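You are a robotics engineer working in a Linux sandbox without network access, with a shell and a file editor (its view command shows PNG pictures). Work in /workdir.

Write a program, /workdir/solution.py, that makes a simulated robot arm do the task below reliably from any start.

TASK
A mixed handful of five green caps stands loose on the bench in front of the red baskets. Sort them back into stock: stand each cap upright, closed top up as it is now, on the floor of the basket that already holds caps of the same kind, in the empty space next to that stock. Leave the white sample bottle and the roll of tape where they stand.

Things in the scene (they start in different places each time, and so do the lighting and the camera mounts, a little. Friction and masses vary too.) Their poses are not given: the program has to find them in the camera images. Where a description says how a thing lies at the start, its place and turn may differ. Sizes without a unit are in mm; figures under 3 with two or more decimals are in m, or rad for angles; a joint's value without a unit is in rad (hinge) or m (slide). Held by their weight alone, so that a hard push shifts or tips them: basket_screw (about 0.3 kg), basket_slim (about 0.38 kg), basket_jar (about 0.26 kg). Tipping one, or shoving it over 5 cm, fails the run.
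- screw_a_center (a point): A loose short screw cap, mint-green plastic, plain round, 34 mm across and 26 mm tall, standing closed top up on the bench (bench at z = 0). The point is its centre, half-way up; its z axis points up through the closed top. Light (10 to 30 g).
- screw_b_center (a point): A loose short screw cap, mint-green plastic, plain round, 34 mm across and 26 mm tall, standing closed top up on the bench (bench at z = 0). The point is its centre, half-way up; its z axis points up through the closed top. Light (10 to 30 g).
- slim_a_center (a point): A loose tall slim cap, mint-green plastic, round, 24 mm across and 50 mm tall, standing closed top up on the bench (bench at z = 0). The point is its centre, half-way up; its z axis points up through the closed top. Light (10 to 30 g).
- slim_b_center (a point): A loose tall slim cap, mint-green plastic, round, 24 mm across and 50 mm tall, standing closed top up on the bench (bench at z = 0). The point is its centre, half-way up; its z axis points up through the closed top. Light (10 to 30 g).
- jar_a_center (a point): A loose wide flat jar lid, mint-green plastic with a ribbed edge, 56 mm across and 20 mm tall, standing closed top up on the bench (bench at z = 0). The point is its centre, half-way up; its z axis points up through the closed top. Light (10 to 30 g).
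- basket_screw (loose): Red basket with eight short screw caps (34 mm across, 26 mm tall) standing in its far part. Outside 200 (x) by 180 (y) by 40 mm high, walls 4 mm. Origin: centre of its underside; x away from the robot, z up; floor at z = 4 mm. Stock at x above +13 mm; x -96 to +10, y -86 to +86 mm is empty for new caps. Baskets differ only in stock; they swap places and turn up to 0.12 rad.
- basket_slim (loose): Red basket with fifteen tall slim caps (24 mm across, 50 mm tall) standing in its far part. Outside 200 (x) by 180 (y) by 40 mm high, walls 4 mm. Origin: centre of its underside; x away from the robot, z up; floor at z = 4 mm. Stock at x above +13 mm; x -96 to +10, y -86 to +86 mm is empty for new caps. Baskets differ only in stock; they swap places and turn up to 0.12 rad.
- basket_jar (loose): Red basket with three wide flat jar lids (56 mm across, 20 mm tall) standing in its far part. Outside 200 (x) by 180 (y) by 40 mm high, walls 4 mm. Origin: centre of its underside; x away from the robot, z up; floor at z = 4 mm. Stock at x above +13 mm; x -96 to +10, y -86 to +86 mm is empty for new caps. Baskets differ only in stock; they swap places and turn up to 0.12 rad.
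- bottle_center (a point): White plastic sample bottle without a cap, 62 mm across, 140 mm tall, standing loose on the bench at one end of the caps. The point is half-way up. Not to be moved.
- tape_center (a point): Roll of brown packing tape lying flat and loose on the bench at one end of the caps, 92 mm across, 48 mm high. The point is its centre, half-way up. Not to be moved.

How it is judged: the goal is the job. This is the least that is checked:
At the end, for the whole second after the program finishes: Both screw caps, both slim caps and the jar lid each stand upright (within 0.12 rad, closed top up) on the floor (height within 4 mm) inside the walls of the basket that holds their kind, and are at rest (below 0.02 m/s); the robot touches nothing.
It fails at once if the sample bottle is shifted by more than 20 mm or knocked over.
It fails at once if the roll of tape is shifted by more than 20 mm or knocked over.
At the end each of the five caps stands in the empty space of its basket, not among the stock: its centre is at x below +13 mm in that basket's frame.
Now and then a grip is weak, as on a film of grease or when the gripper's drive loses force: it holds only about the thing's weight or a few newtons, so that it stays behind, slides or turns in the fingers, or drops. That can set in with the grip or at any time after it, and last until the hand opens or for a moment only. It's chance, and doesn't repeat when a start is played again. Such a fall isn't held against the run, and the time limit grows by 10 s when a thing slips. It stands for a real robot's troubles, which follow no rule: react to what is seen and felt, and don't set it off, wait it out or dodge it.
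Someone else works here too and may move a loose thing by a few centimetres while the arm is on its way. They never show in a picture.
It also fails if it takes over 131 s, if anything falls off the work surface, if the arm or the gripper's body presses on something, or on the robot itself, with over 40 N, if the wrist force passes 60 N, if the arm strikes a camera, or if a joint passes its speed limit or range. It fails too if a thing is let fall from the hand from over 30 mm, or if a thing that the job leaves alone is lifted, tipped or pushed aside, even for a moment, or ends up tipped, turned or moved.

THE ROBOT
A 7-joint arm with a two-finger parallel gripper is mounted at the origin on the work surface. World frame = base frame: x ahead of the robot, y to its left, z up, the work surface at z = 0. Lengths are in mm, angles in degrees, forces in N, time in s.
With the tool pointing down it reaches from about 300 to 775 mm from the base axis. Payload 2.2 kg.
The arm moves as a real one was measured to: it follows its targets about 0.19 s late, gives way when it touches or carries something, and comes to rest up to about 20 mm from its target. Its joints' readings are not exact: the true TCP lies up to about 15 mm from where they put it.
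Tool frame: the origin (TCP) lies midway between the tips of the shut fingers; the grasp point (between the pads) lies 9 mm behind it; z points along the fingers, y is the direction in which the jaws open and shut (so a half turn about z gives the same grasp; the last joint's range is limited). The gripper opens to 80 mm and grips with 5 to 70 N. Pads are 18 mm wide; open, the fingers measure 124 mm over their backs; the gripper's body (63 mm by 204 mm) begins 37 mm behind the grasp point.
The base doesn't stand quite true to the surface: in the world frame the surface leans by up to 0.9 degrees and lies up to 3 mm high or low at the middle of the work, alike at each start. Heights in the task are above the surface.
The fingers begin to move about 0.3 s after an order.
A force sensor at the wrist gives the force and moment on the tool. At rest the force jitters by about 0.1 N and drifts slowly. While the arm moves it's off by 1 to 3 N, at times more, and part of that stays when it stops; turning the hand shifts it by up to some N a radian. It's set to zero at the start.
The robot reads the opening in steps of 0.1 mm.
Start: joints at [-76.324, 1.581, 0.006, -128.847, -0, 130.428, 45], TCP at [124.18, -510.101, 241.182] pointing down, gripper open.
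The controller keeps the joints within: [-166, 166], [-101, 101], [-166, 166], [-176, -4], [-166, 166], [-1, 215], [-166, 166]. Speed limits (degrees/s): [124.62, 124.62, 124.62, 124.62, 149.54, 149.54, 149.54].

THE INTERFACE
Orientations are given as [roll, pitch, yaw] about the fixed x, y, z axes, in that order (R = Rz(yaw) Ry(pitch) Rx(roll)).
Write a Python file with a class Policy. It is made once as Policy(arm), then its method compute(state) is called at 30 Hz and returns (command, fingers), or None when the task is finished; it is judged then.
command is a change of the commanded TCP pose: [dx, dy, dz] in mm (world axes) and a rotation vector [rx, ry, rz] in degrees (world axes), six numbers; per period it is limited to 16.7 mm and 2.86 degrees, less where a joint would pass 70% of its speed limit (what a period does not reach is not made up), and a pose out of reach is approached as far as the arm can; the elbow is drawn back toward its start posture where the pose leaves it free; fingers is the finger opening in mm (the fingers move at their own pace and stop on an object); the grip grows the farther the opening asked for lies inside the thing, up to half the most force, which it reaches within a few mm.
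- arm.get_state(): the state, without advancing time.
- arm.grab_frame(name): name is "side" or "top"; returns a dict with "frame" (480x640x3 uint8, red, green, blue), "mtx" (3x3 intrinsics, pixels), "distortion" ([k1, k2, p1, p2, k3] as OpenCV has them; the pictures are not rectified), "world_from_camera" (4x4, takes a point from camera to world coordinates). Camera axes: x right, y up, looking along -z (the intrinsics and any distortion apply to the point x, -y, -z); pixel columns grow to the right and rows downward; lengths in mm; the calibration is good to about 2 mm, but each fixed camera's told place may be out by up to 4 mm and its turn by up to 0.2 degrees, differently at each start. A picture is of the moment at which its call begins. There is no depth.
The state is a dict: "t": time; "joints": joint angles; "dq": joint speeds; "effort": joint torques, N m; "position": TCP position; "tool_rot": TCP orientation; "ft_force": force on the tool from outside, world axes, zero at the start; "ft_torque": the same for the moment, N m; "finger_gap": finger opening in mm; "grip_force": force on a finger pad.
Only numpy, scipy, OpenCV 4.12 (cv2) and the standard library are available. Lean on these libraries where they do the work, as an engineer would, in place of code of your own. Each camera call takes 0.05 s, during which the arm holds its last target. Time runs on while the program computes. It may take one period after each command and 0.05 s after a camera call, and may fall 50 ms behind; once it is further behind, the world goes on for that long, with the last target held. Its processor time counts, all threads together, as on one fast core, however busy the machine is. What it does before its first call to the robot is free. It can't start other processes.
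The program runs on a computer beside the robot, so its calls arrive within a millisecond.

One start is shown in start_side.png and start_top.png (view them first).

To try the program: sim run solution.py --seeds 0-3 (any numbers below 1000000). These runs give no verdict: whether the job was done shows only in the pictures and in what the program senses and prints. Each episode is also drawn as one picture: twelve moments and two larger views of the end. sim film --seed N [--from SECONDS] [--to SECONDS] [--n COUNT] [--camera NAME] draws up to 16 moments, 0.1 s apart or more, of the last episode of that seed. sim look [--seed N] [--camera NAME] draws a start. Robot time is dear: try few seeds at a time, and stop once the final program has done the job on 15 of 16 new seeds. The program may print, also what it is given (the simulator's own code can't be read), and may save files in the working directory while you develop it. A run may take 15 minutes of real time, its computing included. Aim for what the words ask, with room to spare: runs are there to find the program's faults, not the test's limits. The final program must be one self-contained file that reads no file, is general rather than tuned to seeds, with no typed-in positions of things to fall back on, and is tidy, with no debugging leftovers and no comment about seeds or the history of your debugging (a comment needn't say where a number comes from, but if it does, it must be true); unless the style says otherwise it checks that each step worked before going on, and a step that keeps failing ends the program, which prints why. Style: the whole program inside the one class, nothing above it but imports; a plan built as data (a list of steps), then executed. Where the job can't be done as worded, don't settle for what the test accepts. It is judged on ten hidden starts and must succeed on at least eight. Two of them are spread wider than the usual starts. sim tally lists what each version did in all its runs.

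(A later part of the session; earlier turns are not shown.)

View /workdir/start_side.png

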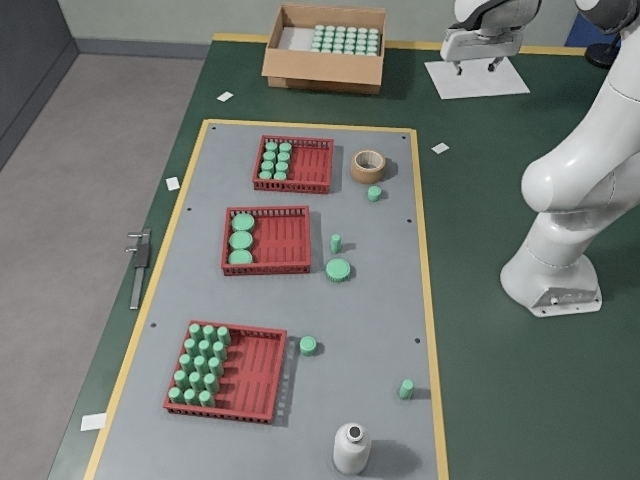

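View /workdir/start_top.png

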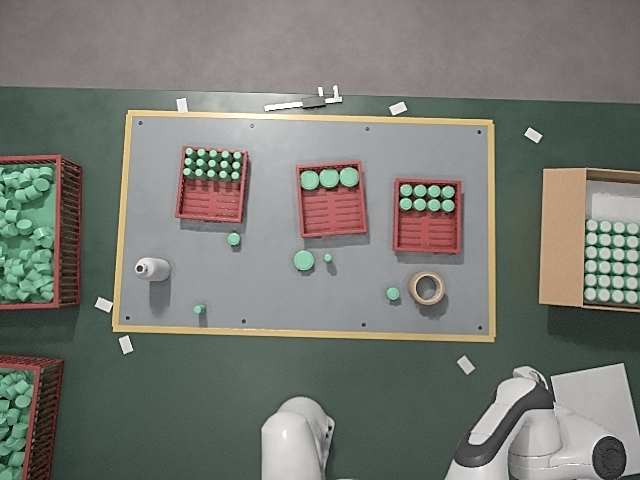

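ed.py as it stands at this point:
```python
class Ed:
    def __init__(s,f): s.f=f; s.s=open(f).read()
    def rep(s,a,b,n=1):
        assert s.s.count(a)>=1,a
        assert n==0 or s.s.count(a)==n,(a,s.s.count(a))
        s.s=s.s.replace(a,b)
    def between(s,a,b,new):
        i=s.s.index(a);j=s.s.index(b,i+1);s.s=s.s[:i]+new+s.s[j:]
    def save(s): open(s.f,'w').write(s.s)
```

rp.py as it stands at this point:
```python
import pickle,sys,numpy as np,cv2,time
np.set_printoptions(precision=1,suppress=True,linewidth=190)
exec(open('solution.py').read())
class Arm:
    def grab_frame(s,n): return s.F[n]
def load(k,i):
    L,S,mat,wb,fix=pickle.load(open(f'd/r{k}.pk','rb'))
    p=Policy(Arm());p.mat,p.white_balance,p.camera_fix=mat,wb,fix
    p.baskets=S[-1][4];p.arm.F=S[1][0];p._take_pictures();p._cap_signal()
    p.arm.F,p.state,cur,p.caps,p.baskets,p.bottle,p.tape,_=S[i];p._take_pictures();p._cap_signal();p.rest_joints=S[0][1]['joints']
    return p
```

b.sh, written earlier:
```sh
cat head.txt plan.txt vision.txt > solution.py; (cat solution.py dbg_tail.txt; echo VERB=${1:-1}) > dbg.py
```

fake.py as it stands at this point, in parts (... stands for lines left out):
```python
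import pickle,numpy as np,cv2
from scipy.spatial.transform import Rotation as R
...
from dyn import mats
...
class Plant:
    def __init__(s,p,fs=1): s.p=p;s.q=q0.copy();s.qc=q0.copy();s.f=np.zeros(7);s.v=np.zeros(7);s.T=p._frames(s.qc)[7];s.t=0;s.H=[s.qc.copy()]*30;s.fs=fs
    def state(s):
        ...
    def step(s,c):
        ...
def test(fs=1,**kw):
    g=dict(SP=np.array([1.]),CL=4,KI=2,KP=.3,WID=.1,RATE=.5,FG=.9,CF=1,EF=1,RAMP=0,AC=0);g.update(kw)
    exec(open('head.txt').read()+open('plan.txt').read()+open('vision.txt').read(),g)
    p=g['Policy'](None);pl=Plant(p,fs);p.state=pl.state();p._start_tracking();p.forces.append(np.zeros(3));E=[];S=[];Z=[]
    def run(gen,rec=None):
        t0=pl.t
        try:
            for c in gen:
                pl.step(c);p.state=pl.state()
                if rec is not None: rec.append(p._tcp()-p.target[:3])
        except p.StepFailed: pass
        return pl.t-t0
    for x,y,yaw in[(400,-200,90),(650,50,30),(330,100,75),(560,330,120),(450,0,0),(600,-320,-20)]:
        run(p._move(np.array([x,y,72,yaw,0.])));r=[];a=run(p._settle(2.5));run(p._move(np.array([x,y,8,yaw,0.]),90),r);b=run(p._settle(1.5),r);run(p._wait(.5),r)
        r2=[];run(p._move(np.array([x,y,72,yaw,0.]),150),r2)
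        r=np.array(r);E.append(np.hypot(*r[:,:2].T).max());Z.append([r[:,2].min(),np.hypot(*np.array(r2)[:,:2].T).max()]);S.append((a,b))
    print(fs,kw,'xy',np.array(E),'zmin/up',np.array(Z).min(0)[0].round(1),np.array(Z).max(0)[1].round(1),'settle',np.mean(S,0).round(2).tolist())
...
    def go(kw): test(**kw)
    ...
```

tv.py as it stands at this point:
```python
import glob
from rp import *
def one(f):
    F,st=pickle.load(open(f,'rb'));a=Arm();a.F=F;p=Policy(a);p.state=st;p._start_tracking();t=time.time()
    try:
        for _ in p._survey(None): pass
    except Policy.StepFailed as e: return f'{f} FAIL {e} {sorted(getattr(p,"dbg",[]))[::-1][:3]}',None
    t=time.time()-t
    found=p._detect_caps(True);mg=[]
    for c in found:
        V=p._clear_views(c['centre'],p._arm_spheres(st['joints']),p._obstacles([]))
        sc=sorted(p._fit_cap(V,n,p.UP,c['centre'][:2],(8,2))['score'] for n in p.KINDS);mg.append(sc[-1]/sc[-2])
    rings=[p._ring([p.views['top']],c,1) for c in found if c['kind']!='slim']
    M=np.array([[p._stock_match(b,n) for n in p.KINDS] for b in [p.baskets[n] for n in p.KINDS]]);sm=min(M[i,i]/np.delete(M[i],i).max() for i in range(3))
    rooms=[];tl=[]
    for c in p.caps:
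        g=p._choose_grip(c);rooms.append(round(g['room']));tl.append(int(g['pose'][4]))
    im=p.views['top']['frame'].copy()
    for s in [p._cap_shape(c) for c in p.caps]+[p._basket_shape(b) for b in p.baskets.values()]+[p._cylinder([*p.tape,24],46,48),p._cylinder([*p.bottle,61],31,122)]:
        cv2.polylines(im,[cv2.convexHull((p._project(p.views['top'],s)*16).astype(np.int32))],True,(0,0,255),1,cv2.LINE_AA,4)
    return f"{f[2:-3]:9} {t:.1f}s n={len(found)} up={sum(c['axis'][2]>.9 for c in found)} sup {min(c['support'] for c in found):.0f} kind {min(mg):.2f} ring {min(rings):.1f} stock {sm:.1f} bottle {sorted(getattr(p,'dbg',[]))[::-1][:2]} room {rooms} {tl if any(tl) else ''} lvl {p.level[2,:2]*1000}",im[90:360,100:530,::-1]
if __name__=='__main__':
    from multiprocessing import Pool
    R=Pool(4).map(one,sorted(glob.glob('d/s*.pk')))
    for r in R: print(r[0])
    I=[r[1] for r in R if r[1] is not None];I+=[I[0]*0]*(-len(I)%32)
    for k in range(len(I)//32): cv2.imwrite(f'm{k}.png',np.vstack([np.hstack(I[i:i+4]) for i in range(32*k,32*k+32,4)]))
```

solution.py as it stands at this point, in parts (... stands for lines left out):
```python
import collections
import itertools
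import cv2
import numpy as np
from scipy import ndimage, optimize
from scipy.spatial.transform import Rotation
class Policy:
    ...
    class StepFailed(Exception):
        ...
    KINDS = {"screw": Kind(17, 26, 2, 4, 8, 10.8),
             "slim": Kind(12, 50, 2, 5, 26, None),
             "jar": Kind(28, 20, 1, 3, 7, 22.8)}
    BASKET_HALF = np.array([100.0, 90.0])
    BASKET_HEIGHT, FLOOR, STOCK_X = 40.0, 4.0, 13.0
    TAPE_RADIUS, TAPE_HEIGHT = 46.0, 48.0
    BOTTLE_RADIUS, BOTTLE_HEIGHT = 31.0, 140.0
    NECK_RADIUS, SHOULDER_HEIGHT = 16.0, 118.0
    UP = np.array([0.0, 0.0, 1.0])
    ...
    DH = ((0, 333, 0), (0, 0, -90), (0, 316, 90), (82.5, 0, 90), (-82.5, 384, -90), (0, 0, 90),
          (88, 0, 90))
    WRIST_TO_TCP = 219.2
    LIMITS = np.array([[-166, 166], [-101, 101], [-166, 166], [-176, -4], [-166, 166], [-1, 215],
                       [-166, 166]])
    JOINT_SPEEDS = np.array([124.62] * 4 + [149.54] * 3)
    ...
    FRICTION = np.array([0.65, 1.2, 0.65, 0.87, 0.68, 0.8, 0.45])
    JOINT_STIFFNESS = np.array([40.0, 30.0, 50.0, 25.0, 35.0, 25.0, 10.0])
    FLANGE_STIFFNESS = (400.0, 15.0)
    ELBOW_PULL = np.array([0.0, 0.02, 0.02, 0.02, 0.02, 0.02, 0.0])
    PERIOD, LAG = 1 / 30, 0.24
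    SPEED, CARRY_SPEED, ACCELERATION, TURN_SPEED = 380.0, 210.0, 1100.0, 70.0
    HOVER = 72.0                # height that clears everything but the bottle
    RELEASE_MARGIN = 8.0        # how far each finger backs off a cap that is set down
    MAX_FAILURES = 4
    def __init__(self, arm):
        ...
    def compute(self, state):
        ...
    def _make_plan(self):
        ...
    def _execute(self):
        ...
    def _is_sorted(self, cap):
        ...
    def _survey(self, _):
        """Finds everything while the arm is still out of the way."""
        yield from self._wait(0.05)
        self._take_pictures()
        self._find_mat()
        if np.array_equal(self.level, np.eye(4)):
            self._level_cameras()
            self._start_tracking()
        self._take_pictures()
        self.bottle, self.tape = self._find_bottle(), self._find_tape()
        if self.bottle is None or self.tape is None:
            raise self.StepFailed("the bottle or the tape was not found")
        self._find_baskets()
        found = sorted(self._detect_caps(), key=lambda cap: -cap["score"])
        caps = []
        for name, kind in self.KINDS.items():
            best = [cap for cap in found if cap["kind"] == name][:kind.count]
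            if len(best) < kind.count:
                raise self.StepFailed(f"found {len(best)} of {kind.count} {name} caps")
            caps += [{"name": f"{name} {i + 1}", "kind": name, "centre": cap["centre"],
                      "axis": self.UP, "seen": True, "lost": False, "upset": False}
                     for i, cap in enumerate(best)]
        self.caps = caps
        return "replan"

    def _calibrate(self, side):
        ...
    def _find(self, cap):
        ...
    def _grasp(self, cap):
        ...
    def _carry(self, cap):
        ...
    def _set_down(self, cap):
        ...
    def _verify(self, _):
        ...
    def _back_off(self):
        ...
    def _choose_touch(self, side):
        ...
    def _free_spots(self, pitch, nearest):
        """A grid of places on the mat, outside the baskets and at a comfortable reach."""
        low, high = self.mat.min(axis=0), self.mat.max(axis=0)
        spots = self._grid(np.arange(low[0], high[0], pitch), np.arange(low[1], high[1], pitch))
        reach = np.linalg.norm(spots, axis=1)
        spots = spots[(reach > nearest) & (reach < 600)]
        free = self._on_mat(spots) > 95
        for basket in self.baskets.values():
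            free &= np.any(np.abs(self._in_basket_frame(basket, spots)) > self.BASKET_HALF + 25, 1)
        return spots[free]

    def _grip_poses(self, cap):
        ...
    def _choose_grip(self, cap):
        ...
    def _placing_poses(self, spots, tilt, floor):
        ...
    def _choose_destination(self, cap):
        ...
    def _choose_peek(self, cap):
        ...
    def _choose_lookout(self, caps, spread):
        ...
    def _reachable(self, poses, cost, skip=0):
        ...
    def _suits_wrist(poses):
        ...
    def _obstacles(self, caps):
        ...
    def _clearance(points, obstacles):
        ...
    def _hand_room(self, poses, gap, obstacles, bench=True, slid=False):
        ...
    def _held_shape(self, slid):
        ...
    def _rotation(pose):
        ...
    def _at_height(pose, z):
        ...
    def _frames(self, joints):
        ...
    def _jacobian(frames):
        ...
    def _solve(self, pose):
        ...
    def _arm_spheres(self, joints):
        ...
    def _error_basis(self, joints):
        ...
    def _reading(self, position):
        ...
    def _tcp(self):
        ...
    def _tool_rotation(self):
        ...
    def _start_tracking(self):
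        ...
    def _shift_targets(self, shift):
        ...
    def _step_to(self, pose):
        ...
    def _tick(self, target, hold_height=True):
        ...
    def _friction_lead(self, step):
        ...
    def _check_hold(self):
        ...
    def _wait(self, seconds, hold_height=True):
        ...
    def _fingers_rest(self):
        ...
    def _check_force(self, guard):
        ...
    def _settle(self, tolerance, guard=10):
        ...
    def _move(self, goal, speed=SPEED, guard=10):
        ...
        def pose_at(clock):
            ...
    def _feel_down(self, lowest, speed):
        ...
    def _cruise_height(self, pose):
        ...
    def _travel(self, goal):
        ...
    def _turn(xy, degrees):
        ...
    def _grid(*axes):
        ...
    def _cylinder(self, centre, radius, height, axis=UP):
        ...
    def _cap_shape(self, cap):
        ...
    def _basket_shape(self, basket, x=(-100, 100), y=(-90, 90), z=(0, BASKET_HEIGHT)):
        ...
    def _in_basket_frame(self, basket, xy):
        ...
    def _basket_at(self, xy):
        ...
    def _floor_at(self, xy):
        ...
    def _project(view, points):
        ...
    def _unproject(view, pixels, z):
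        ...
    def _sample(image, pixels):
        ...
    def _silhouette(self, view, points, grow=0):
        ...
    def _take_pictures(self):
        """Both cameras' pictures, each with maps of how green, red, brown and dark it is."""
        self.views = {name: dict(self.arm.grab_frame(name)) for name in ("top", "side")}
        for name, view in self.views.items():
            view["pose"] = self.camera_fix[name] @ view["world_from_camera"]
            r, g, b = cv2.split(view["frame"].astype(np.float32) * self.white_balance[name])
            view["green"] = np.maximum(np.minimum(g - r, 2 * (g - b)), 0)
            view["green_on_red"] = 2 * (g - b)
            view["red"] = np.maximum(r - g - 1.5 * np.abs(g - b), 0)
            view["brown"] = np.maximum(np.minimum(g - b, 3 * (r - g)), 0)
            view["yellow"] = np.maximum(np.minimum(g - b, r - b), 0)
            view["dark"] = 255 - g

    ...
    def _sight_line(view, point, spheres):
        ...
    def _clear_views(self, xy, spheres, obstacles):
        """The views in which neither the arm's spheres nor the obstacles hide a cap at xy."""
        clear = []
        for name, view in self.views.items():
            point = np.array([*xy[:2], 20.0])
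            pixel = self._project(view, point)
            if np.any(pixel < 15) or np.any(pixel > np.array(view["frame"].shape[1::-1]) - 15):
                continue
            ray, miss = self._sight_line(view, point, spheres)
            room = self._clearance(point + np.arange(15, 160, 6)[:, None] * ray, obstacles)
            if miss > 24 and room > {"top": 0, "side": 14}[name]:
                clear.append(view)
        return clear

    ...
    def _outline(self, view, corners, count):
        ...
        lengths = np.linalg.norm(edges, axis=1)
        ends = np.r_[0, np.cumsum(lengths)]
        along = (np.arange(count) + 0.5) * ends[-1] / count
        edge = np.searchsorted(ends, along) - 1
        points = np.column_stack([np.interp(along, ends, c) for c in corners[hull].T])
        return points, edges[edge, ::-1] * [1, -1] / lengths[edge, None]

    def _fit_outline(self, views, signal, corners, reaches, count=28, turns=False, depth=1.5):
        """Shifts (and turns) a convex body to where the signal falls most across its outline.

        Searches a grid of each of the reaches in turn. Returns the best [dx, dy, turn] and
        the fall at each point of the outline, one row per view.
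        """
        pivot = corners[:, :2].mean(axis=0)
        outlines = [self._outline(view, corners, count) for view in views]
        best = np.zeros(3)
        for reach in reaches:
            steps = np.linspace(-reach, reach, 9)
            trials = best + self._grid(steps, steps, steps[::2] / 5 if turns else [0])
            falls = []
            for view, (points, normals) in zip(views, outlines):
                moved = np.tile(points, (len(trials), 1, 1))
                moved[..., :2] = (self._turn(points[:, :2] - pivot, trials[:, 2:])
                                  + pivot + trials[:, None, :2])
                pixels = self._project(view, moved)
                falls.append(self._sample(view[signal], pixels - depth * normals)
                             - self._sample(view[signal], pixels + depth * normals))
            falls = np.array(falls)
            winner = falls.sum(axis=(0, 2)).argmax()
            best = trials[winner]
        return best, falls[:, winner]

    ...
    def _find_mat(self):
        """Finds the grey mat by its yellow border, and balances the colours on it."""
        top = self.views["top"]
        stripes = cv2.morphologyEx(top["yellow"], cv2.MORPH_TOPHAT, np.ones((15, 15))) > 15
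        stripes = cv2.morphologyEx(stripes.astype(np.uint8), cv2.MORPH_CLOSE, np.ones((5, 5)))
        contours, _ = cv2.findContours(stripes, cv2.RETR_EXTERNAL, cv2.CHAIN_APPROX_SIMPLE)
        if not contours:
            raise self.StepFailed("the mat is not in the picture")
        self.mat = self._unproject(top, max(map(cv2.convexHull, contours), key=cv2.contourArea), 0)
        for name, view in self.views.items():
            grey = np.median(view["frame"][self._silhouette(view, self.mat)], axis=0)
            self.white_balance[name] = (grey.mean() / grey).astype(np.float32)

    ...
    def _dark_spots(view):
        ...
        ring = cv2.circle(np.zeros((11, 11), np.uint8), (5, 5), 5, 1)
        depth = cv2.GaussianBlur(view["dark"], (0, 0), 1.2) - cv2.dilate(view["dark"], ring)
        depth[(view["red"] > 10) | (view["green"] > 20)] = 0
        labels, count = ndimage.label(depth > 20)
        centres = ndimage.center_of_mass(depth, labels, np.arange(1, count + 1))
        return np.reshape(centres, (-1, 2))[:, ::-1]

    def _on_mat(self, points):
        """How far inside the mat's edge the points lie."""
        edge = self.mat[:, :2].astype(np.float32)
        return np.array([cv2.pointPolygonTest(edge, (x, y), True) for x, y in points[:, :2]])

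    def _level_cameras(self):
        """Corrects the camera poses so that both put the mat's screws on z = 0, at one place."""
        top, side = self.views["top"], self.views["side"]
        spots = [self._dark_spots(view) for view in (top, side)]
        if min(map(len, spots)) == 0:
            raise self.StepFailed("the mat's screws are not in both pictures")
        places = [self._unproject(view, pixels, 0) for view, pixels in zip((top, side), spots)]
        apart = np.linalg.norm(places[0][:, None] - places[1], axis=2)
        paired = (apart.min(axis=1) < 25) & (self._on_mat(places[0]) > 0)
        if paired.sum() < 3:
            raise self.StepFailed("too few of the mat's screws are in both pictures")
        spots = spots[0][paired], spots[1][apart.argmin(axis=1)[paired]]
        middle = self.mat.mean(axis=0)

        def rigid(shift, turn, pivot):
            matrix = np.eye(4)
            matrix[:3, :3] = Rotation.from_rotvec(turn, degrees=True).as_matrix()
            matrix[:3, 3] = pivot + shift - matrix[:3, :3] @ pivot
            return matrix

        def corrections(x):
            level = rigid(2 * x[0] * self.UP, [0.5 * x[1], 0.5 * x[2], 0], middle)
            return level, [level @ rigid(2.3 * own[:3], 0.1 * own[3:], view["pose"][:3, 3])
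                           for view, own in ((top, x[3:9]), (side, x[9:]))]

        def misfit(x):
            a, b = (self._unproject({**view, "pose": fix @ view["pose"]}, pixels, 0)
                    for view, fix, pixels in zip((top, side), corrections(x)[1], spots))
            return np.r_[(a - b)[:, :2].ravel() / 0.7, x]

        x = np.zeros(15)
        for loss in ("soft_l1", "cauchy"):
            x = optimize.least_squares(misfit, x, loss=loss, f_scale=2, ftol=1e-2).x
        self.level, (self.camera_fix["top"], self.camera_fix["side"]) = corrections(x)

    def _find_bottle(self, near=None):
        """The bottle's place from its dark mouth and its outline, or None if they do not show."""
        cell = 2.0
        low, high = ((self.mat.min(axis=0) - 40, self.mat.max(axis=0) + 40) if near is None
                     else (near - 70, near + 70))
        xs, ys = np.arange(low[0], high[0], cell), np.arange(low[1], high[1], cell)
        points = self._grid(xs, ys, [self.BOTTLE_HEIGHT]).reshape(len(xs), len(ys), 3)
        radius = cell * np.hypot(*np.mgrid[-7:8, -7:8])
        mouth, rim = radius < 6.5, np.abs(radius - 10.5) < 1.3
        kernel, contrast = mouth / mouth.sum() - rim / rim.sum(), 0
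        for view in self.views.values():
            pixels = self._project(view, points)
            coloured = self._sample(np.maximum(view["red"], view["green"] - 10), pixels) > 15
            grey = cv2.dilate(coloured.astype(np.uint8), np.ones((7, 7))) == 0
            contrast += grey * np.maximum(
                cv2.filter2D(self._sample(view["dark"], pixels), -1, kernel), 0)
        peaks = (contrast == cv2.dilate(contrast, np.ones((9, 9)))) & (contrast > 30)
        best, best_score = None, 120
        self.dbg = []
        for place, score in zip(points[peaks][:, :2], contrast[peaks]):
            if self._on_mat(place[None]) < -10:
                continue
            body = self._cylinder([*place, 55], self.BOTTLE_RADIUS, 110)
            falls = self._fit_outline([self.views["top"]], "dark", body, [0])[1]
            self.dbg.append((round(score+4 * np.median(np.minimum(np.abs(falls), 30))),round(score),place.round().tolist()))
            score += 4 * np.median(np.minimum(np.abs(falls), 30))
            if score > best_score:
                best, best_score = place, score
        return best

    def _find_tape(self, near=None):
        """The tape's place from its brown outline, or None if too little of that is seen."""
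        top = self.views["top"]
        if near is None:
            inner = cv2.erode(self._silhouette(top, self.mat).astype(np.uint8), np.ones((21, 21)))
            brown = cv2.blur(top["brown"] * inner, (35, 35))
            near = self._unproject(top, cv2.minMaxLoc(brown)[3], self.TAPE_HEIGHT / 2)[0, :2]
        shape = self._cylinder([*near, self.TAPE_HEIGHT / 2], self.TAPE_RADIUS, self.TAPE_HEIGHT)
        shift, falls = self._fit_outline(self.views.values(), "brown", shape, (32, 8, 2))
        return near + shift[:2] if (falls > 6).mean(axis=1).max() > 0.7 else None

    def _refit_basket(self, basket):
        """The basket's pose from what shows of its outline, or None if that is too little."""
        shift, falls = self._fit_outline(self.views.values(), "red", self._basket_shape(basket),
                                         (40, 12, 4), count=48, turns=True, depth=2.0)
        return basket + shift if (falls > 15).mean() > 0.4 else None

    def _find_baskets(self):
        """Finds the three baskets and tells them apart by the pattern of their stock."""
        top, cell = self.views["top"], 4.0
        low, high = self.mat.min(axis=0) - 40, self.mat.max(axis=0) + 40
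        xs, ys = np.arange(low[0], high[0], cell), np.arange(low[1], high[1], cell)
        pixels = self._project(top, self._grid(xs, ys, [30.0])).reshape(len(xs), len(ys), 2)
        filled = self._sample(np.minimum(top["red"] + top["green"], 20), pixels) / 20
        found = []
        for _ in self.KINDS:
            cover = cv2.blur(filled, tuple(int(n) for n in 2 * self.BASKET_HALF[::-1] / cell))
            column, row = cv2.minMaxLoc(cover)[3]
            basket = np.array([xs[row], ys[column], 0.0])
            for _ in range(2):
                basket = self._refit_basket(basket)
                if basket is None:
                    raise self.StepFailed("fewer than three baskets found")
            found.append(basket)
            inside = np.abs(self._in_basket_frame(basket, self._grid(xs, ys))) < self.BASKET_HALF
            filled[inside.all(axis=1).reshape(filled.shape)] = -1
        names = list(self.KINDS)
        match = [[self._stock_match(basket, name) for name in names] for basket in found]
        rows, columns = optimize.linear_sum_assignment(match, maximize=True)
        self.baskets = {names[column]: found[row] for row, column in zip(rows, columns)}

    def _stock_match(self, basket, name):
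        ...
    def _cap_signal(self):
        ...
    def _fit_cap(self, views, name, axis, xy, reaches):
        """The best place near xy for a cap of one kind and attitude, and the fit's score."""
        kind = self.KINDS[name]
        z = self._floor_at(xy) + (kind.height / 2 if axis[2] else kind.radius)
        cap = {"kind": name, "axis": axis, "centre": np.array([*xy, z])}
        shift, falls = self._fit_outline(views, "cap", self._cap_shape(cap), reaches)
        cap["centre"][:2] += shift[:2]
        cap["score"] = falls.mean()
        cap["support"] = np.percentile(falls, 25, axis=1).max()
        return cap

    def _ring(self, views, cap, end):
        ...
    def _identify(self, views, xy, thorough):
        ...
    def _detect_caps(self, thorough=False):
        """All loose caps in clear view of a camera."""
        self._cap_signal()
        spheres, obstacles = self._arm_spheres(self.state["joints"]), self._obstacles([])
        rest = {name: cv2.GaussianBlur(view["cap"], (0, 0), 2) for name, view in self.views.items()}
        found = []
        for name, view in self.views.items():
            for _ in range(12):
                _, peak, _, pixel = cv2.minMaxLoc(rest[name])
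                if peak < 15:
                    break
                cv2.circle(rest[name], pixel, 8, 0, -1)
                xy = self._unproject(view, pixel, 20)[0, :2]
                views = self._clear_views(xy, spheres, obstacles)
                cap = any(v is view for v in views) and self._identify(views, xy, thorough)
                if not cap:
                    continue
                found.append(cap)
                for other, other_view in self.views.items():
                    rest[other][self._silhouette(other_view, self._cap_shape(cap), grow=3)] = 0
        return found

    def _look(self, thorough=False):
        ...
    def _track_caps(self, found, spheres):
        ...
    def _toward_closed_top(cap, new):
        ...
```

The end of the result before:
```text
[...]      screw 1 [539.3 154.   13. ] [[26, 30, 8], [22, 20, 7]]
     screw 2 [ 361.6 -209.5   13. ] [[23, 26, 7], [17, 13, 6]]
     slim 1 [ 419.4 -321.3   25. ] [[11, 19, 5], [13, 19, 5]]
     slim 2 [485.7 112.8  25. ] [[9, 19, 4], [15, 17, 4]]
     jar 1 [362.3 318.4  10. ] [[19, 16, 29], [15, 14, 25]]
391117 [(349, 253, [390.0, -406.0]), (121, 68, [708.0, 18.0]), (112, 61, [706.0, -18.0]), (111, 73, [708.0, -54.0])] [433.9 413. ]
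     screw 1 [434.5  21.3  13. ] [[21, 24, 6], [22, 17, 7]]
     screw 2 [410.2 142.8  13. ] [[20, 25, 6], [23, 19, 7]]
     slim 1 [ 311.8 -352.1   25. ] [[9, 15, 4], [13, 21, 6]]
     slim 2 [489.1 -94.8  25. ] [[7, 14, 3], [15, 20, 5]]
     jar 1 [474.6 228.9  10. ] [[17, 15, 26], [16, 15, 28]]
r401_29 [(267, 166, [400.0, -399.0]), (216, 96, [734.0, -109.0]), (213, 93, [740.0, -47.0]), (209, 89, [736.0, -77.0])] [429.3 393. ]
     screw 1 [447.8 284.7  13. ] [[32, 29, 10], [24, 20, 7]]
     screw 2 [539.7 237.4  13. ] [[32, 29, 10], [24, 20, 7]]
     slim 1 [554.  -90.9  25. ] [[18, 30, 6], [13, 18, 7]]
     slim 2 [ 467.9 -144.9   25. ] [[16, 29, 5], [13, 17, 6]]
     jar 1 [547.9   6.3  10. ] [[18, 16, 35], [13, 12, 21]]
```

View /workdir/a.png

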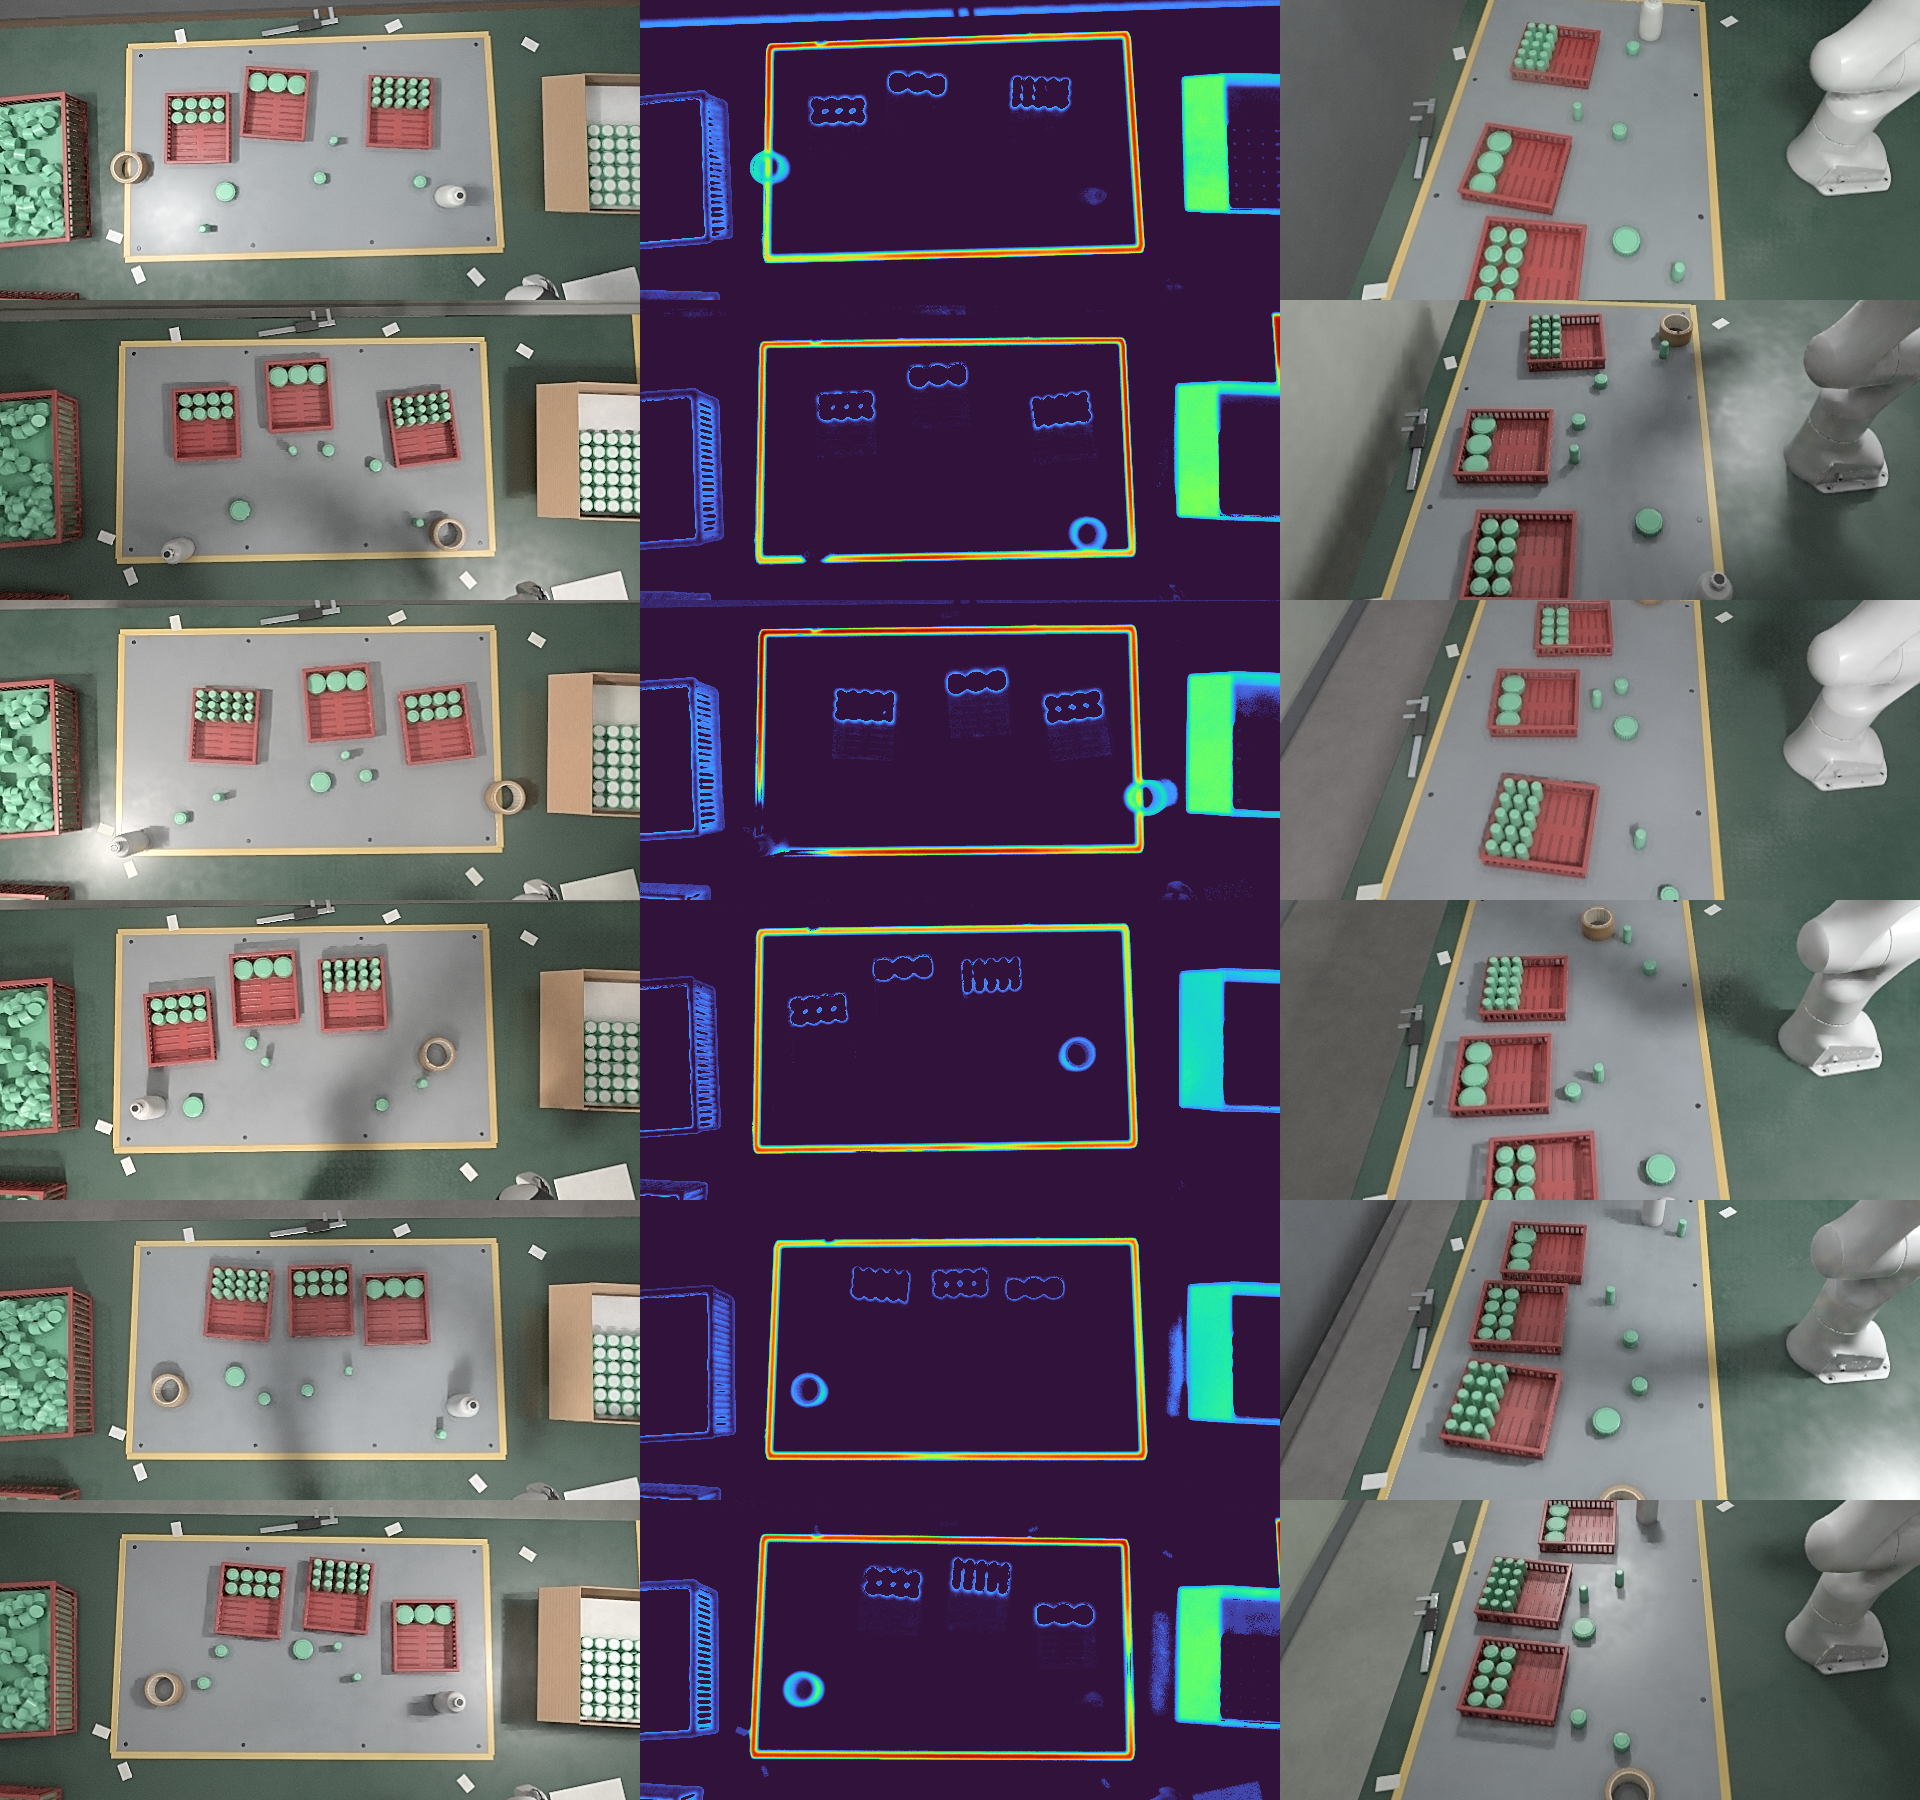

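```bash
cd /workdir; python3 - <<'E'
from ed import Ed
e=Ed('vision.txt')
e.between("        contours, _ = cv2.findContours(stripes","        for name, view in self.views.items():\n            grey",'''        _, labels, stats, _ = cv2.connectedComponentsWithStats(stripes)
        spans = stats[1:, cv2.CC_STAT_WIDTH] * stats[1:, cv2.CC_STAT_HEIGHT]
        if spans.max(initial=0) < top["yellow"].size / 10:
            raise self.StepFailed("the mat is not in the picture")
        border = self._unproject(top, np.argwhere(labels == 1 + spans.argmax())[:, ::-1], 0)
        self.mat = self._grid(*np.percentile(border[:, :2], (5, 95), axis=0).T, [0])
''')
e.between("    def _on_mat(","    def _level_cameras",'''    def _on_mat(self, points):
        """How far inside the mat's edge the points lie."""
        xy = points[..., :2]
        return np.minimum(xy - self.mat[0, :2], self.mat[-1, :2] - xy).min(axis=-1)

    def _plan_view(self, z, cell, near=None):
        """A grid of points at one height: over the mat and its fringe, or round a place."""
        low, high = (self.mat[0] - 110, self.mat[-1] + 110) if near is None else (near - 90, near + 90)
        xs, ys = np.arange(low[0], high[0], cell), np.arange(low[1], high[1], cell)
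        return self._grid(xs, ys, [z]).reshape(len(xs), len(ys), 3)

    def _off_baskets(self, points):
        """Which points lie well outside every basket."""
        return np.all([np.any(np.abs(self._in_basket_frame(basket, points)) > self.BASKET_HALF + 25,
                              axis=-1) for basket in self.baskets.values()], axis=0)

''')
e.between("    def _find_bottle","    def _refit_basket",'''    def _find_bottle(self, near=None):
        """The bottle's place from its dark mouth and its outline, or None if they do not show."""
        points = self._plan_view(self.BOTTLE_HEIGHT, 2, near)
        radius = 2 * np.hypot(*np.mgrid[-7:8, -7:8])
        mouth, rim = radius < 6.5, np.abs(radius - 10.5) < 1.3
        kernel, contrast = mouth / mouth.sum() - rim / rim.sum(), 0
        for view in self.views.values():
            pixels = self._project(view, points)
            coloured = self._sample(np.maximum(view["red"], view["green"] - 10), pixels) > 15
            grey = cv2.dilate(coloured.astype(np.uint8), np.ones((7, 7))) == 0
            contrast += grey * np.maximum(
                cv2.filter2D(self._sample(view["dark"], pixels), -1, kernel), 0)
        peaks = (contrast == cv2.dilate(contrast, np.ones((7, 7)))) & (contrast > 15)
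        places, scores = points[peaks][:, :2], contrast[peaks]
        possible = (self._off_baskets(places) & (np.linalg.norm(places - self.tape, axis=1) > 75)
                    & (places[:, 0] < max(basket[0] for basket in self.baskets.values())))
        top = self.views["top"]
        for i in np.flatnonzero(possible):
            body = self._cylinder([*places[i], 55], self.BOTTLE_RADIUS, 110)
            outline, normals = self._outline(top, body, 28)
            falls = self._falls(top, "dark", outline[None], normals, 1.2)
            scores[i] += 6 * np.percentile(np.minimum(np.abs(falls), 25), 35)
        scores *= possible
        self.dbg = [(round(s), round(c), q.round().tolist()) for s, c, q in zip(scores, contrast[peaks], places)]
        return places[scores.argmax()] if scores.max(initial=0) > 110 else None

    def _find_tape(self, near=None):
        """The tape's place from its brown ring, or None if too little of that is seen."""
        top = self.views["top"]
        points = self._plan_view(self.TAPE_HEIGHT, 2, near)
        radius = 2 * np.hypot(*np.mgrid[-36:37, -36:37])
        ring, beyond = np.abs(radius - 40) < 4, np.abs(radius - 67) < 4
        brown = np.minimum(self._sample(top["brown"], self._project(top, points)) / 12, 1)
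        match = cv2.filter2D(brown, -1, ring / ring.sum() - 0.6 * beyond / beyond.sum())
        match *= self._off_baskets(points)
        _, best, _, (column, row) = cv2.minMaxLoc(match)
        m2 = match.copy(); cv2.circle(m2, (column, row), 20, 0, -1); self.dbg2 = (round(best, 2), round(float(m2.max()), 2))
        return points[row, column, :2] if best > (0.5 if near is None else 0.7) else None

''')
e.rep('''                pixels = self._project(view, moved)
                falls.append(self._sample(view[signal], pixels - depth * normals)
                             - self._sample(view[signal], pixels + depth * normals))
''','''                falls.append(self._falls(view, signal, moved, normals, depth))
''')
e.rep('''    def _fit_outline(''','''    def _falls(self, view, signal, points, normals, depth):
        """How much a signal falls across outline points, from depth pixels inside to outside."""
        pixels = self._project(view, points)
        return (self._sample(view[signal], pixels - depth * normals)
                - self._sample(view[signal], pixels + depth * normals))

    def _fit_outline(''')
e.between('''        top, cell = self.views["top"], 4.0''',"        found = []\n        for _ in self.KINDS",'''        top, cell = self.views["top"], 4.0
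        points = self._plan_view(30, cell)
        filled = self._sample(np.minimum(top["red"] + top["green"], 20), self._project(top, points))
        filled *= self._on_mat(points) > 0
''')
e.rep("np.array([xs[row], ys[column], 0.0])","np.r_[points[row, column, :2], 0.0]")
e.rep('''self._grid(xs, ys))) < self.BASKET_HALF
            filled[inside.all(axis=1).reshape(filled.shape)] = -1''','''points)) < self.BASKET_HALF
            filled[inside.all(axis=-1)] = -20''')
e.rep('''        shift, falls = self._fit_outline(views, "cap", self._cap_shape(cap), reaches)''','''        shape = self._cylinder(cap["centre"], kind.radius - SH, kind.height - SH2, axis)
        shift, falls = self._fit_outline(views, "cap", shape, reaches)''')
e.save()
e=Ed('plan.txt')
e.rep('''        self.bottle, self.tape = self._find_bottle(), self._find_tape()
        if self.bottle is None or self.tape is None:
            raise self.StepFailed("the bottle or the tape was not found")
        self._find_baskets()
''','''        self._find_baskets()
        self.tape = self._find_tape()
        if self.tape is None:
            raise self.StepFailed("the tape was not found")
        self.bottle = self._find_bottle()
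        if self.bottle is None:
            raise self.StepFailed("the bottle was not found")
''')
e.rep('''        free = self._on_mat(spots) > 95
        for basket in self.baskets.values():
            free &= np.any(np.abs(self._in_basket_frame(basket, spots)) > self.BASKET_HALF + 25, 1)
        return spots[free]''','''        return spots[(self._on_mat(spots) > 90) & self._off_baskets(spots)]''')
e.save()
e=Ed('tv.py')
e.between("    found=p._detect","    im=p.views",'''    import rp
    out=[]
    for rp.SH,rp.SH2 in((0,0),(1,1),(1.5,2),(2.5,3)):
        mg=[[9],[9]]
        for c in p.caps:
            for v in p._clear_views(c['centre'],p._arm_spheres(st['joints']),p._obstacles([])):
                sc={n:p._fit_cap([v],n,p.UP,c['centre'][:2],(8,2))['score'] for n in p.KINDS};own=sc.pop(c['kind']);mg[c['kind']=='slim'].append(own/max(sc.values()))
        out.append('%.2f/%.2f'%(min(mg[0]),min(mg[1])))
    rp.SH=rp.SH2=0
''')
e.between('    return f"{f[2:-3]:9}',",im[90",'''    return f"{f[2:-3]:9} {t:.1f}s {out} tape {p.dbg2} bottle {sorted(p.dbg)[::-1][:2]} mat {p.mat[0,:2].round()}{p.mat[-1,:2].round()}"''')
e.rep('FAIL {e} ','FAIL {e} {getattr(p,"dbg2",0)} ')
e.save()
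E
sh b.sh 0; echo "SH=SH2=0" >> rp.py; OMP_NUM_THREADS=1 python3 tv.py
```

```text
s0        2.3s ['1.06/1.36', '1.15/1.34', '1.19/1.33', '1.26/1.25'] tape (1.0, 0.52) bottle [(329, 263, [416.0, 388.0]), (106, 100, [248.0, 456.0])] mat [ 236. -546.][886. 541.]
s1        1.1s ['1.06/1.40', '1.16/1.29', '1.22/1.21', '1.32/1.10'] tape (1.0, 0.52) bottle [(375, 252, [286.0, -281.0]), (124, 103, [130.0, -631.0])] mat [ 240. -543.][891. 543.]
s2        0.9s ['1.09/1.29', '1.20/1.22', '1.25/1.19', '1.35/1.12'] tape (1.0, 0.52) bottle [(342, 261, [455.0, 439.0]), (98, 67, [151.0, -623.0])] mat [ 239. -541.][888. 544.]
s3        1.0s ['1.01/1.37', '1.06/1.32', '1.08/1.30', '1.14/1.17'] tape (1.0, 0.59) bottle [(326, 260, [490.0, 394.0]), (93, 88, [330.0, 488.0])] mat [ 232. -534.][880. 549.]
s382586   3.0s ['1.03/1.43', '1.12/1.37', '1.16/1.28', '1.25/1.14'] tape (1.0, 0.51) bottle [(309, 256, [402.0, 373.0]), (139, 48, [140.0, 639.0])] mat [ 234. -547.][883. 539.]
s383688   1.2s ['1.10/1.33', '1.19/1.21', '1.22/1.16', '1.31/1.06'] tape (1.0, 0.51) bottle [(393, 252, [408.0, -386.0]), (88, 75, [126.0, -640.0])] mat [ 236. -542.][885. 543.]
s384771   1.3s ['0.98/1.40', '1.11/1.47', '1.16/1.51', '1.25/1.36'] tape (0.99, 0.52) bottle [(334, 273, [411.0, 437.0]), (90, 79, [451.0, 479.0])] mat [ 237. -547.][884. 535.]
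s384994   1.4s ['1.02/1.39', '1.12/1.35', '1.16/1.29', '1.24/1.16'] tape (1.0, 0.68) bottle [(276, 183, [381.0, -409.0]), (105, 93, [473.0, 483.0])] mat [ 231. -543.][878. 541.]
s385251   3.0s ['1.09/1.40', '1.18/1.31', '1.23/1.24', '1.30/1.13'] tape (1.0, 0.53) bottle [(310, 243, [452.0, -371.0]), (115, 108, [126.0, -633.0])] mat [ 236. -539.][886. 548.]
s385548   1.0s ['1.02/1.34', '1.07/1.33', '1.10/1.30', '1.19/1.25'] tape (1.0, 0.54) bottle [(360, 250, [307.0, 424.0]), (98, 90, [331.0, 482.0])] mat [ 235. -542.][882. 540.]
s385581   1.2s ['1.10/1.30', '1.21/1.23', '1.27/1.20', '1.33/1.11'] tape (1.0, 0.52) bottle [(323, 245, [443.0, 375.0]), (110, 100, [263.0, 483.0])] mat [ 241. -535.][889. 549.]
s385675   1.2s ['1.04/1.32', '1.15/1.27', '1.20/1.28', '1.30/1.16'] tape (1.0, 0.52) bottle [(353, 284, [399.0, 367.0]), (113, 93, [121.0, -633.0])] mat [ 231. -543.][879. 542.]
s386350   3.0s ['1.10/1.37', '1.20/1.27', '1.26/1.22', '1.33/1.12'] tape (1.0, 0.52) bottle [(345, 276, [392.0, 407.0]), (107, 96, [246.0, 455.0])] mat [ 236. -539.][885. 547.]
s387523   1.0s ['1.14/1.24', '1.24/1.23', '1.29/1.23', '1.38/1.13'] tape (1.0, 0.53) bottle [(320, 247, [363.0, -387.0]), (109, 49, [123.0, -627.0])] mat [ 233. -541.][882. 544.]
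s388495   1.1s ['1.11/1.44', '1.23/1.31', '1.30/1.22', '1.35/1.05'] tape (0.92, 0.52) bottle [(340, 276, [400.0, -386.0]), (106, 76, [126.0, -630.0])] mat [ 236. -544.][884. 538.]
s389856   1.7s ['1.04/1.43', '1.15/1.51', '1.19/1.50', '1.27/1.29'] tape (1.0, 0.52) bottle [(222, 182, [432.0, -350.0]), (140, 63, [428.0, -330.0])] mat [ 238. -538.][889. 547.]
s390910   1.4s ['1.11/1.47', '1.19/1.36', '1.24/1.28', '1.32/1.14'] tape (1.0, 0.51) bottle [(265, 195, [416.0, 389.0]), (121, 53, [416.0, 369.0])] mat [ 238. -543.][888. 541.]
s391117   1.6s ['0.81/1.39', '0.94/1.53', '1.00/1.53', '1.13/1.47'] tape (0.95, 0.55) bottle [(307, 244, [389.0, -407.0]), (97, 92, [335.0, 483.0])] mat [ 239. -541.][888. 544.]
s392162   1.4s ['0.96/1.43', '1.08/1.37', '1.14/1.37', '1.26/1.24'] tape (1.0, 0.52) bottle [(250, 210, [474.0, 424.0]), (111, 69, [478.0, 404.0])] mat [ 236. -538.][885. 545.]
s392375   1.8s ['1.07/1.36', '1.18/1.31', '1.24/1.24', '1.36/1.13'] tape (1.0, 0.52) bottle [(268, 207, [448.0, 361.0]), (89, 75, [260.0, 485.0])] mat [ 232. -543.][881. 543.]
s394768   1.3s ['1.09/1.33', '1.19/1.27', '1.22/1.25', '1.31/1.13'] tape (1.0, 0.52) bottle [(256, 210, [453.0, -485.0]), (116, 104, [333.0, 479.0])] mat [ 231. -547.][880. 537.]
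s395304   1.3s ['1.03/1.44', '1.13/1.41', '1.19/1.38', '1.29/1.19'] tape (1.0, 0.52) bottle [(320, 266, [396.0, 415.0]), (97, 49, [394.0, 395.0])] mat [ 236. -545.][885. 540.]
s395791   1.3s ['1.09/1.48', '1.19/1.41', '1.24/1.31', '1.35/1.16'] tape (1.0, 0.51) bottle [(294, 225, [419.0, -368.0]), (145, 125, [123.0, -634.0])] mat [ 233. -550.][881. 535.]
s395971   1.9s ['1.13/1.37', '1.23/1.34', '1.28/1.30', '1.38/1.18'] tape (1.0, 0.53) bottle [(324, 251, [467.0, 404.0]), (90, 79, [265.0, 482.0])] mat [ 233. -542.][883. 546.]
s396323   1.2s ['1.07/1.39', '1.17/1.34', '1.23/1.29', '1.35/1.19'] tape (0.99, 0.52) bottle [(407, 265, [391.0, 387.0]), (102, 92, [127.0, -641.0])] mat [ 227. -541.][874. 540.]
s396454   1.2s ['1.11/1.30', '1.20/1.24', '1.25/1.18', '1.33/1.08'] tape (1.0, 0.52) bottle [(338, 242, [384.0, -429.0]), (120, 96, [126.0, -633.0])] mat [ 236. -545.][885. 540.]
s396544   1.3s ['1.07/1.43', '1.18/1.30', '1.22/1.23', '1.33/1.11'] tape (0.99, 0.51) bottle [(358, 245, [394.0, 402.0]), (121, 59, [422.0, 466.0])] mat [ 236. -542.][885. 541.]
s397500   2.1s ['1.05/1.30', '1.16/1.25', '1.22/1.23', '1.33/1.17'] tape (1.0, 0.53) bottle [(350, 247, [414.0, -386.0]), (102, 77, [126.0, -628.0])] mat [ 236. -538.][886. 547.]
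s397550   1.0s ['1.04/1.43', '1.14/1.40', '1.20/1.38', '1.31/1.30'] tape (0.97, 0.52) bottle [(355, 248, [432.0, -417.0]), (90, 46, [128.0, 635.0])] mat [ 238. -543.][889. 544.]
s4        1.0s ['1.12/1.40', '1.24/1.34', '1.30/1.26', '1.40/1.15'] tape (0.88, 0.52) bottle [(388, 248, [323.0, -269.0]), (99, 84, [125.0, -627.0])] mat [ 235. -541.][883. 541.]
s401791   1.0s ['0.87/1.21', '0.96/1.42', '1.02/1.49', '1.13/1.42'] tape (0.9, 0.51) bottle [(359, 272, [361.0, 427.0]), (112, 93, [331.0, 487.0])] mat [ 235. -533.][884. 550.]
s401936   1.0s ['1.09/1.35', '1.19/1.33', '1.25/1.25', '1.35/1.14'] tape (1.0, 0.53) bottle [(321, 259, [409.0, 370.0]), (92, 68, [145.0, -626.0])] mat [ 235. -542.][885. 546.]
s403501   1.0s ['1.01/1.43', '1.10/1.40', '1.14/1.37', '1.22/1.25'] tape (1.0, 0.51) bottle [(349, 244, [400.0, 358.0]), (104, 95, [334.0, 480.0])] mat [ 236. -548.][885. 536.]
s403729   1.4s ['1.07/1.34', '1.17/1.28', '1.22/1.25', '1.33/1.17'] tape (1.0, 0.52) bottle [(282, 191, [421.0, -364.0]), (99, 51, [415.0, -346.0])] mat [ 233. -546.][882. 538.]
s404331   1.5s ['1.13/1.47', '1.24/1.36', '1.30/1.27', '1.39/1.11'] tape (1.0, 0.52) bottle [(250, 187, [409.0, -358.0]), (115, 45, [403.0, -338.0])] mat [ 233. -544.][882. 540.]
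s406134   1.7s ['1.07/1.26', '1.17/1.21', '1.22/1.19', '1.33/1.13'] tape (1.0, 0.54) bottle [(361, 243, [475.0, 394.0]), (106, 87, [223.0, 462.0])] mat [ 233. -538.][883. 546.]
s407208   1.5s ['1.04/1.47', '1.15/1.43', '1.21/1.36', '1.32/1.21'] tape (1.0, 0.53) bottle [(300, 232, [416.0, 370.0]), (102, 42, [144.0, 634.0])] mat [ 234. -544.][882. 540.]
s407303   1.3s ['1.11/1.30', '1.19/1.28', '1.24/1.28', '1.33/1.19'] tape (1.0, 0.53) bottle [(323, 260, [489.0, 375.0]), (107, 97, [265.0, 479.0])] mat [ 235. -545.][882. 540.]
s407638   1.9s ['1.05/1.33', '1.15/1.31', '1.19/1.29', '1.29/1.19'] tape (0.99, 0.52) bottle [(294, 223, [410.0, -366.0]), (75, 53, [142.0, -628.0])] mat [ 234. -548.][882. 537.]
s413496   1.2s ['1.16/1.29', '1.28/1.26', '1.34/1.23', '1.38/1.17'] tape (0.91, 0.62) bottle [(323, 250, [478.0, -371.0]), (99, 86, [264.0, 481.0])] mat [ 234. -541.][883. 543.]
s414683   1.5s ['1.05/1.30', '1.15/1.26', '1.20/1.25', '1.31/1.21'] tape (1.0, 0.52) bottle [(389, 249, [424.0, 364.0]), (92, 57, [122.0, -626.0])] mat [ 232. -540.][879. 542.]
s416790   1.5s ['1.05/1.29', '1.13/1.20', '1.18/1.15', '1.28/1.07'] tape (1.0, 0.52) bottle [(363, 260, [425.0, -437.0]), (136, 104, [129.0, -631.0])] mat [ 239. -545.][888. 540.]
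s417134   1.6s ['0.97/1.57', '1.09/1.44', '1.15/1.35', '1.27/1.19'] tape (1.0, 0.51) bottle [(305, 188, [383.0, -397.0]), (80, 70, [343.0, 501.0])] mat [ 235. -537.][884. 548.]
s418428   1.5s ['1.06/1.37', '1.17/1.35', '1.23/1.34', '1.32/1.24'] tape (1.0, 0.51) bottle [(382, 232, [486.0, 370.0]), (101, 85, [206.0, 452.0])] mat [ 232. -542.][881. 543.]
s418872   1.4s ['1.02/1.43', '1.12/1.38', '1.17/1.30', '1.26/1.16'] tape (0.87, 0.55) bottle [(279, 188, [280.0, 347.0]), (121, 109, [254.0, 447.0])] mat [ 236. -549.][884. 536.]
s418891   1.8s ['0.97/1.43', '1.07/1.52', '1.12/1.49', '1.18/1.34'] tape (0.84, 0.51) bottle [(355, 268, [437.0, 415.0]), (106, 98, [333.0, 487.0])] mat [ 233. -543.][884. 543.]
s419036   1.4s ['1.04/1.39', '1.14/1.36', '1.20/1.33', '1.31/1.18'] tape (1.0, 0.51) bottle [(348, 267, [381.0, -358.0]), (82, 77, [335.0, 484.0])] mat [ 233. -548.][882. 535.]
s419135   1.5s ['1.05/1.47', '1.16/1.41', '1.22/1.38', '1.35/1.24'] tape (0.94, 0.51) bottle [(336, 267, [415.0, 422.0]), (98, 87, [427.0, 484.0])] mat [ 229. -544.][878. 541.]
s419157   1.6s ['1.06/1.35', '1.16/1.28', '1.22/1.24', '1.35/1.17'] tape (1.0, 0.52) bottle [(301, 259, [427.0, 366.0]), (95, 89, [265.0, 482.0])] mat [ 233. -540.][880. 543.]
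s420144   1.9s ['1.08/1.44', '1.18/1.41', '1.23/1.38', '1.34/1.23'] tape (0.97, 0.52) bottle [(311, 250, [383.0, 381.0]), (104, 84, [223.0, 459.0])] mat [ 235. -541.][887. 545.]
s421314   1.5s ['1.05/1.56', '1.18/1.39', '1.23/1.29', '1.33/1.15'] tape (0.98, 0.51) bottle [(289, 235, [440.0, 400.0]), (113, 74, [134.0, -626.0])] mat [ 244. -542.][894. 542.]
s421350   1.5s ['1.01/1.41', '1.16/1.39', '1.22/1.33', '1.33/1.21'] tape (0.99, 0.52) bottle [(374, 288, [431.0, 427.0]), (105, 76, [127.0, -623.0])] mat [ 237. -539.][887. 548.]
d/s421743.pk FAIL the bottle was not found (0.82, 0.52) [(72, 43, [370.0, 614.0]), (71, 37, [352.0, 612.0]), (69, 64, [552.0, 488.0])]
s5        1.6s ['0.92/1.53', '1.01/1.59', '1.05/1.59', '1.14/1.45'] tape (0.98, 0.52) bottle [(364, 249, [403.0, -378.0]), (84, 66, [153.0, -620.0])] mat [ 233. -542.][880. 540.]
s6        1.9s ['0.83/1.28', '0.96/1.44', '1.03/1.51', '1.13/1.55'] tape (0.89, 0.51) bottle [(320, 266, [291.0, 387.0]), (123, 107, [249.0, 447.0])] mat [ 233. -545.][883. 540.]
s7        1.4s ['1.08/1.28', '1.19/1.27', '1.23/1.27', '1.32/1.15'] tape (1.0, 0.53) bottle [(354, 254, [446.0, -364.0]), (106, 98, [330.0, 484.0])] mat [ 234. -544.][883. 540.]
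sr386_31  1.7s ['1.08/1.30', '1.18/1.24', '1.23/1.20', '1.33/1.11'] tape (1.0, 0.53) bottle [(348, 224, [346.0, -266.0]), (86, 76, [244.0, 470.0])] mat [ 234. -540.][883. 545.]
sr388_44  1.4s ['1.03/1.40', '1.09/1.43', '1.13/1.32', '1.20/1.16'] tape (0.99, 0.52) bottle [(319, 264, [436.0, 408.0]), (134, 105, [120.0, -634.0])] mat [ 230. -544.][880. 542.]
sr393_58  1.6s ['1.07/1.46', '1.16/1.43', '1.21/1.39', '1.30/1.30'] tape (1.0, 0.52) bottle [(363, 270, [431.0, 413.0]), (110, 103, [333.0, 477.0])] mat [ 233. -547.][882. 538.]
sr401_29  1.4s ['1.13/1.32', '1.23/1.27', '1.28/1.24', '1.38/1.15'] tape (1.0, 0.52) bottle [(221, 160, [400.0, -399.0]), (142, 35, [394.0, -367.0])] mat [ 236. -539.][885. 544.]
sr412_38  2.1s ['1.09/1.30', '1.17/1.25', '1.22/1.22', '1.32/1.15'] tape (1.0, 0.52) bottle [(313, 251, [430.0, 369.0]), (123, 116, [248.0, 451.0])] mat [ 232. -541.][881. 546.]
sr414_39  1.5s ['1.07/1.37', '1.17/1.33', '1.24/1.28', '1.35/1.13'] tape (1.0, 0.52) bottle [(222, 168, [484.0, 378.0]), (106, 67, [478.0, 360.0])] mat [ 238. -542.][887. 544.]
sr417_44  1.6s ['1.12/1.29', '1.22/1.24', '1.22/1.25', '1.25/1.15'] tape (1.0, 0.51) bottle [(316, 225, [448.0, -398.0]), (107, 73, [126.0, -626.0])] mat [ 236. -542.][884. 542.]
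sr419_25  1.2s ['1.10/1.37', '1.21/1.30', '1.27/1.27', '1.38/1.18'] tape (0.99, 0.52) bottle [(304, 237, [405.0, -435.0]), (78, 62, [261.0, 465.0])] mat [ 231. -537.][879. 547.]
```

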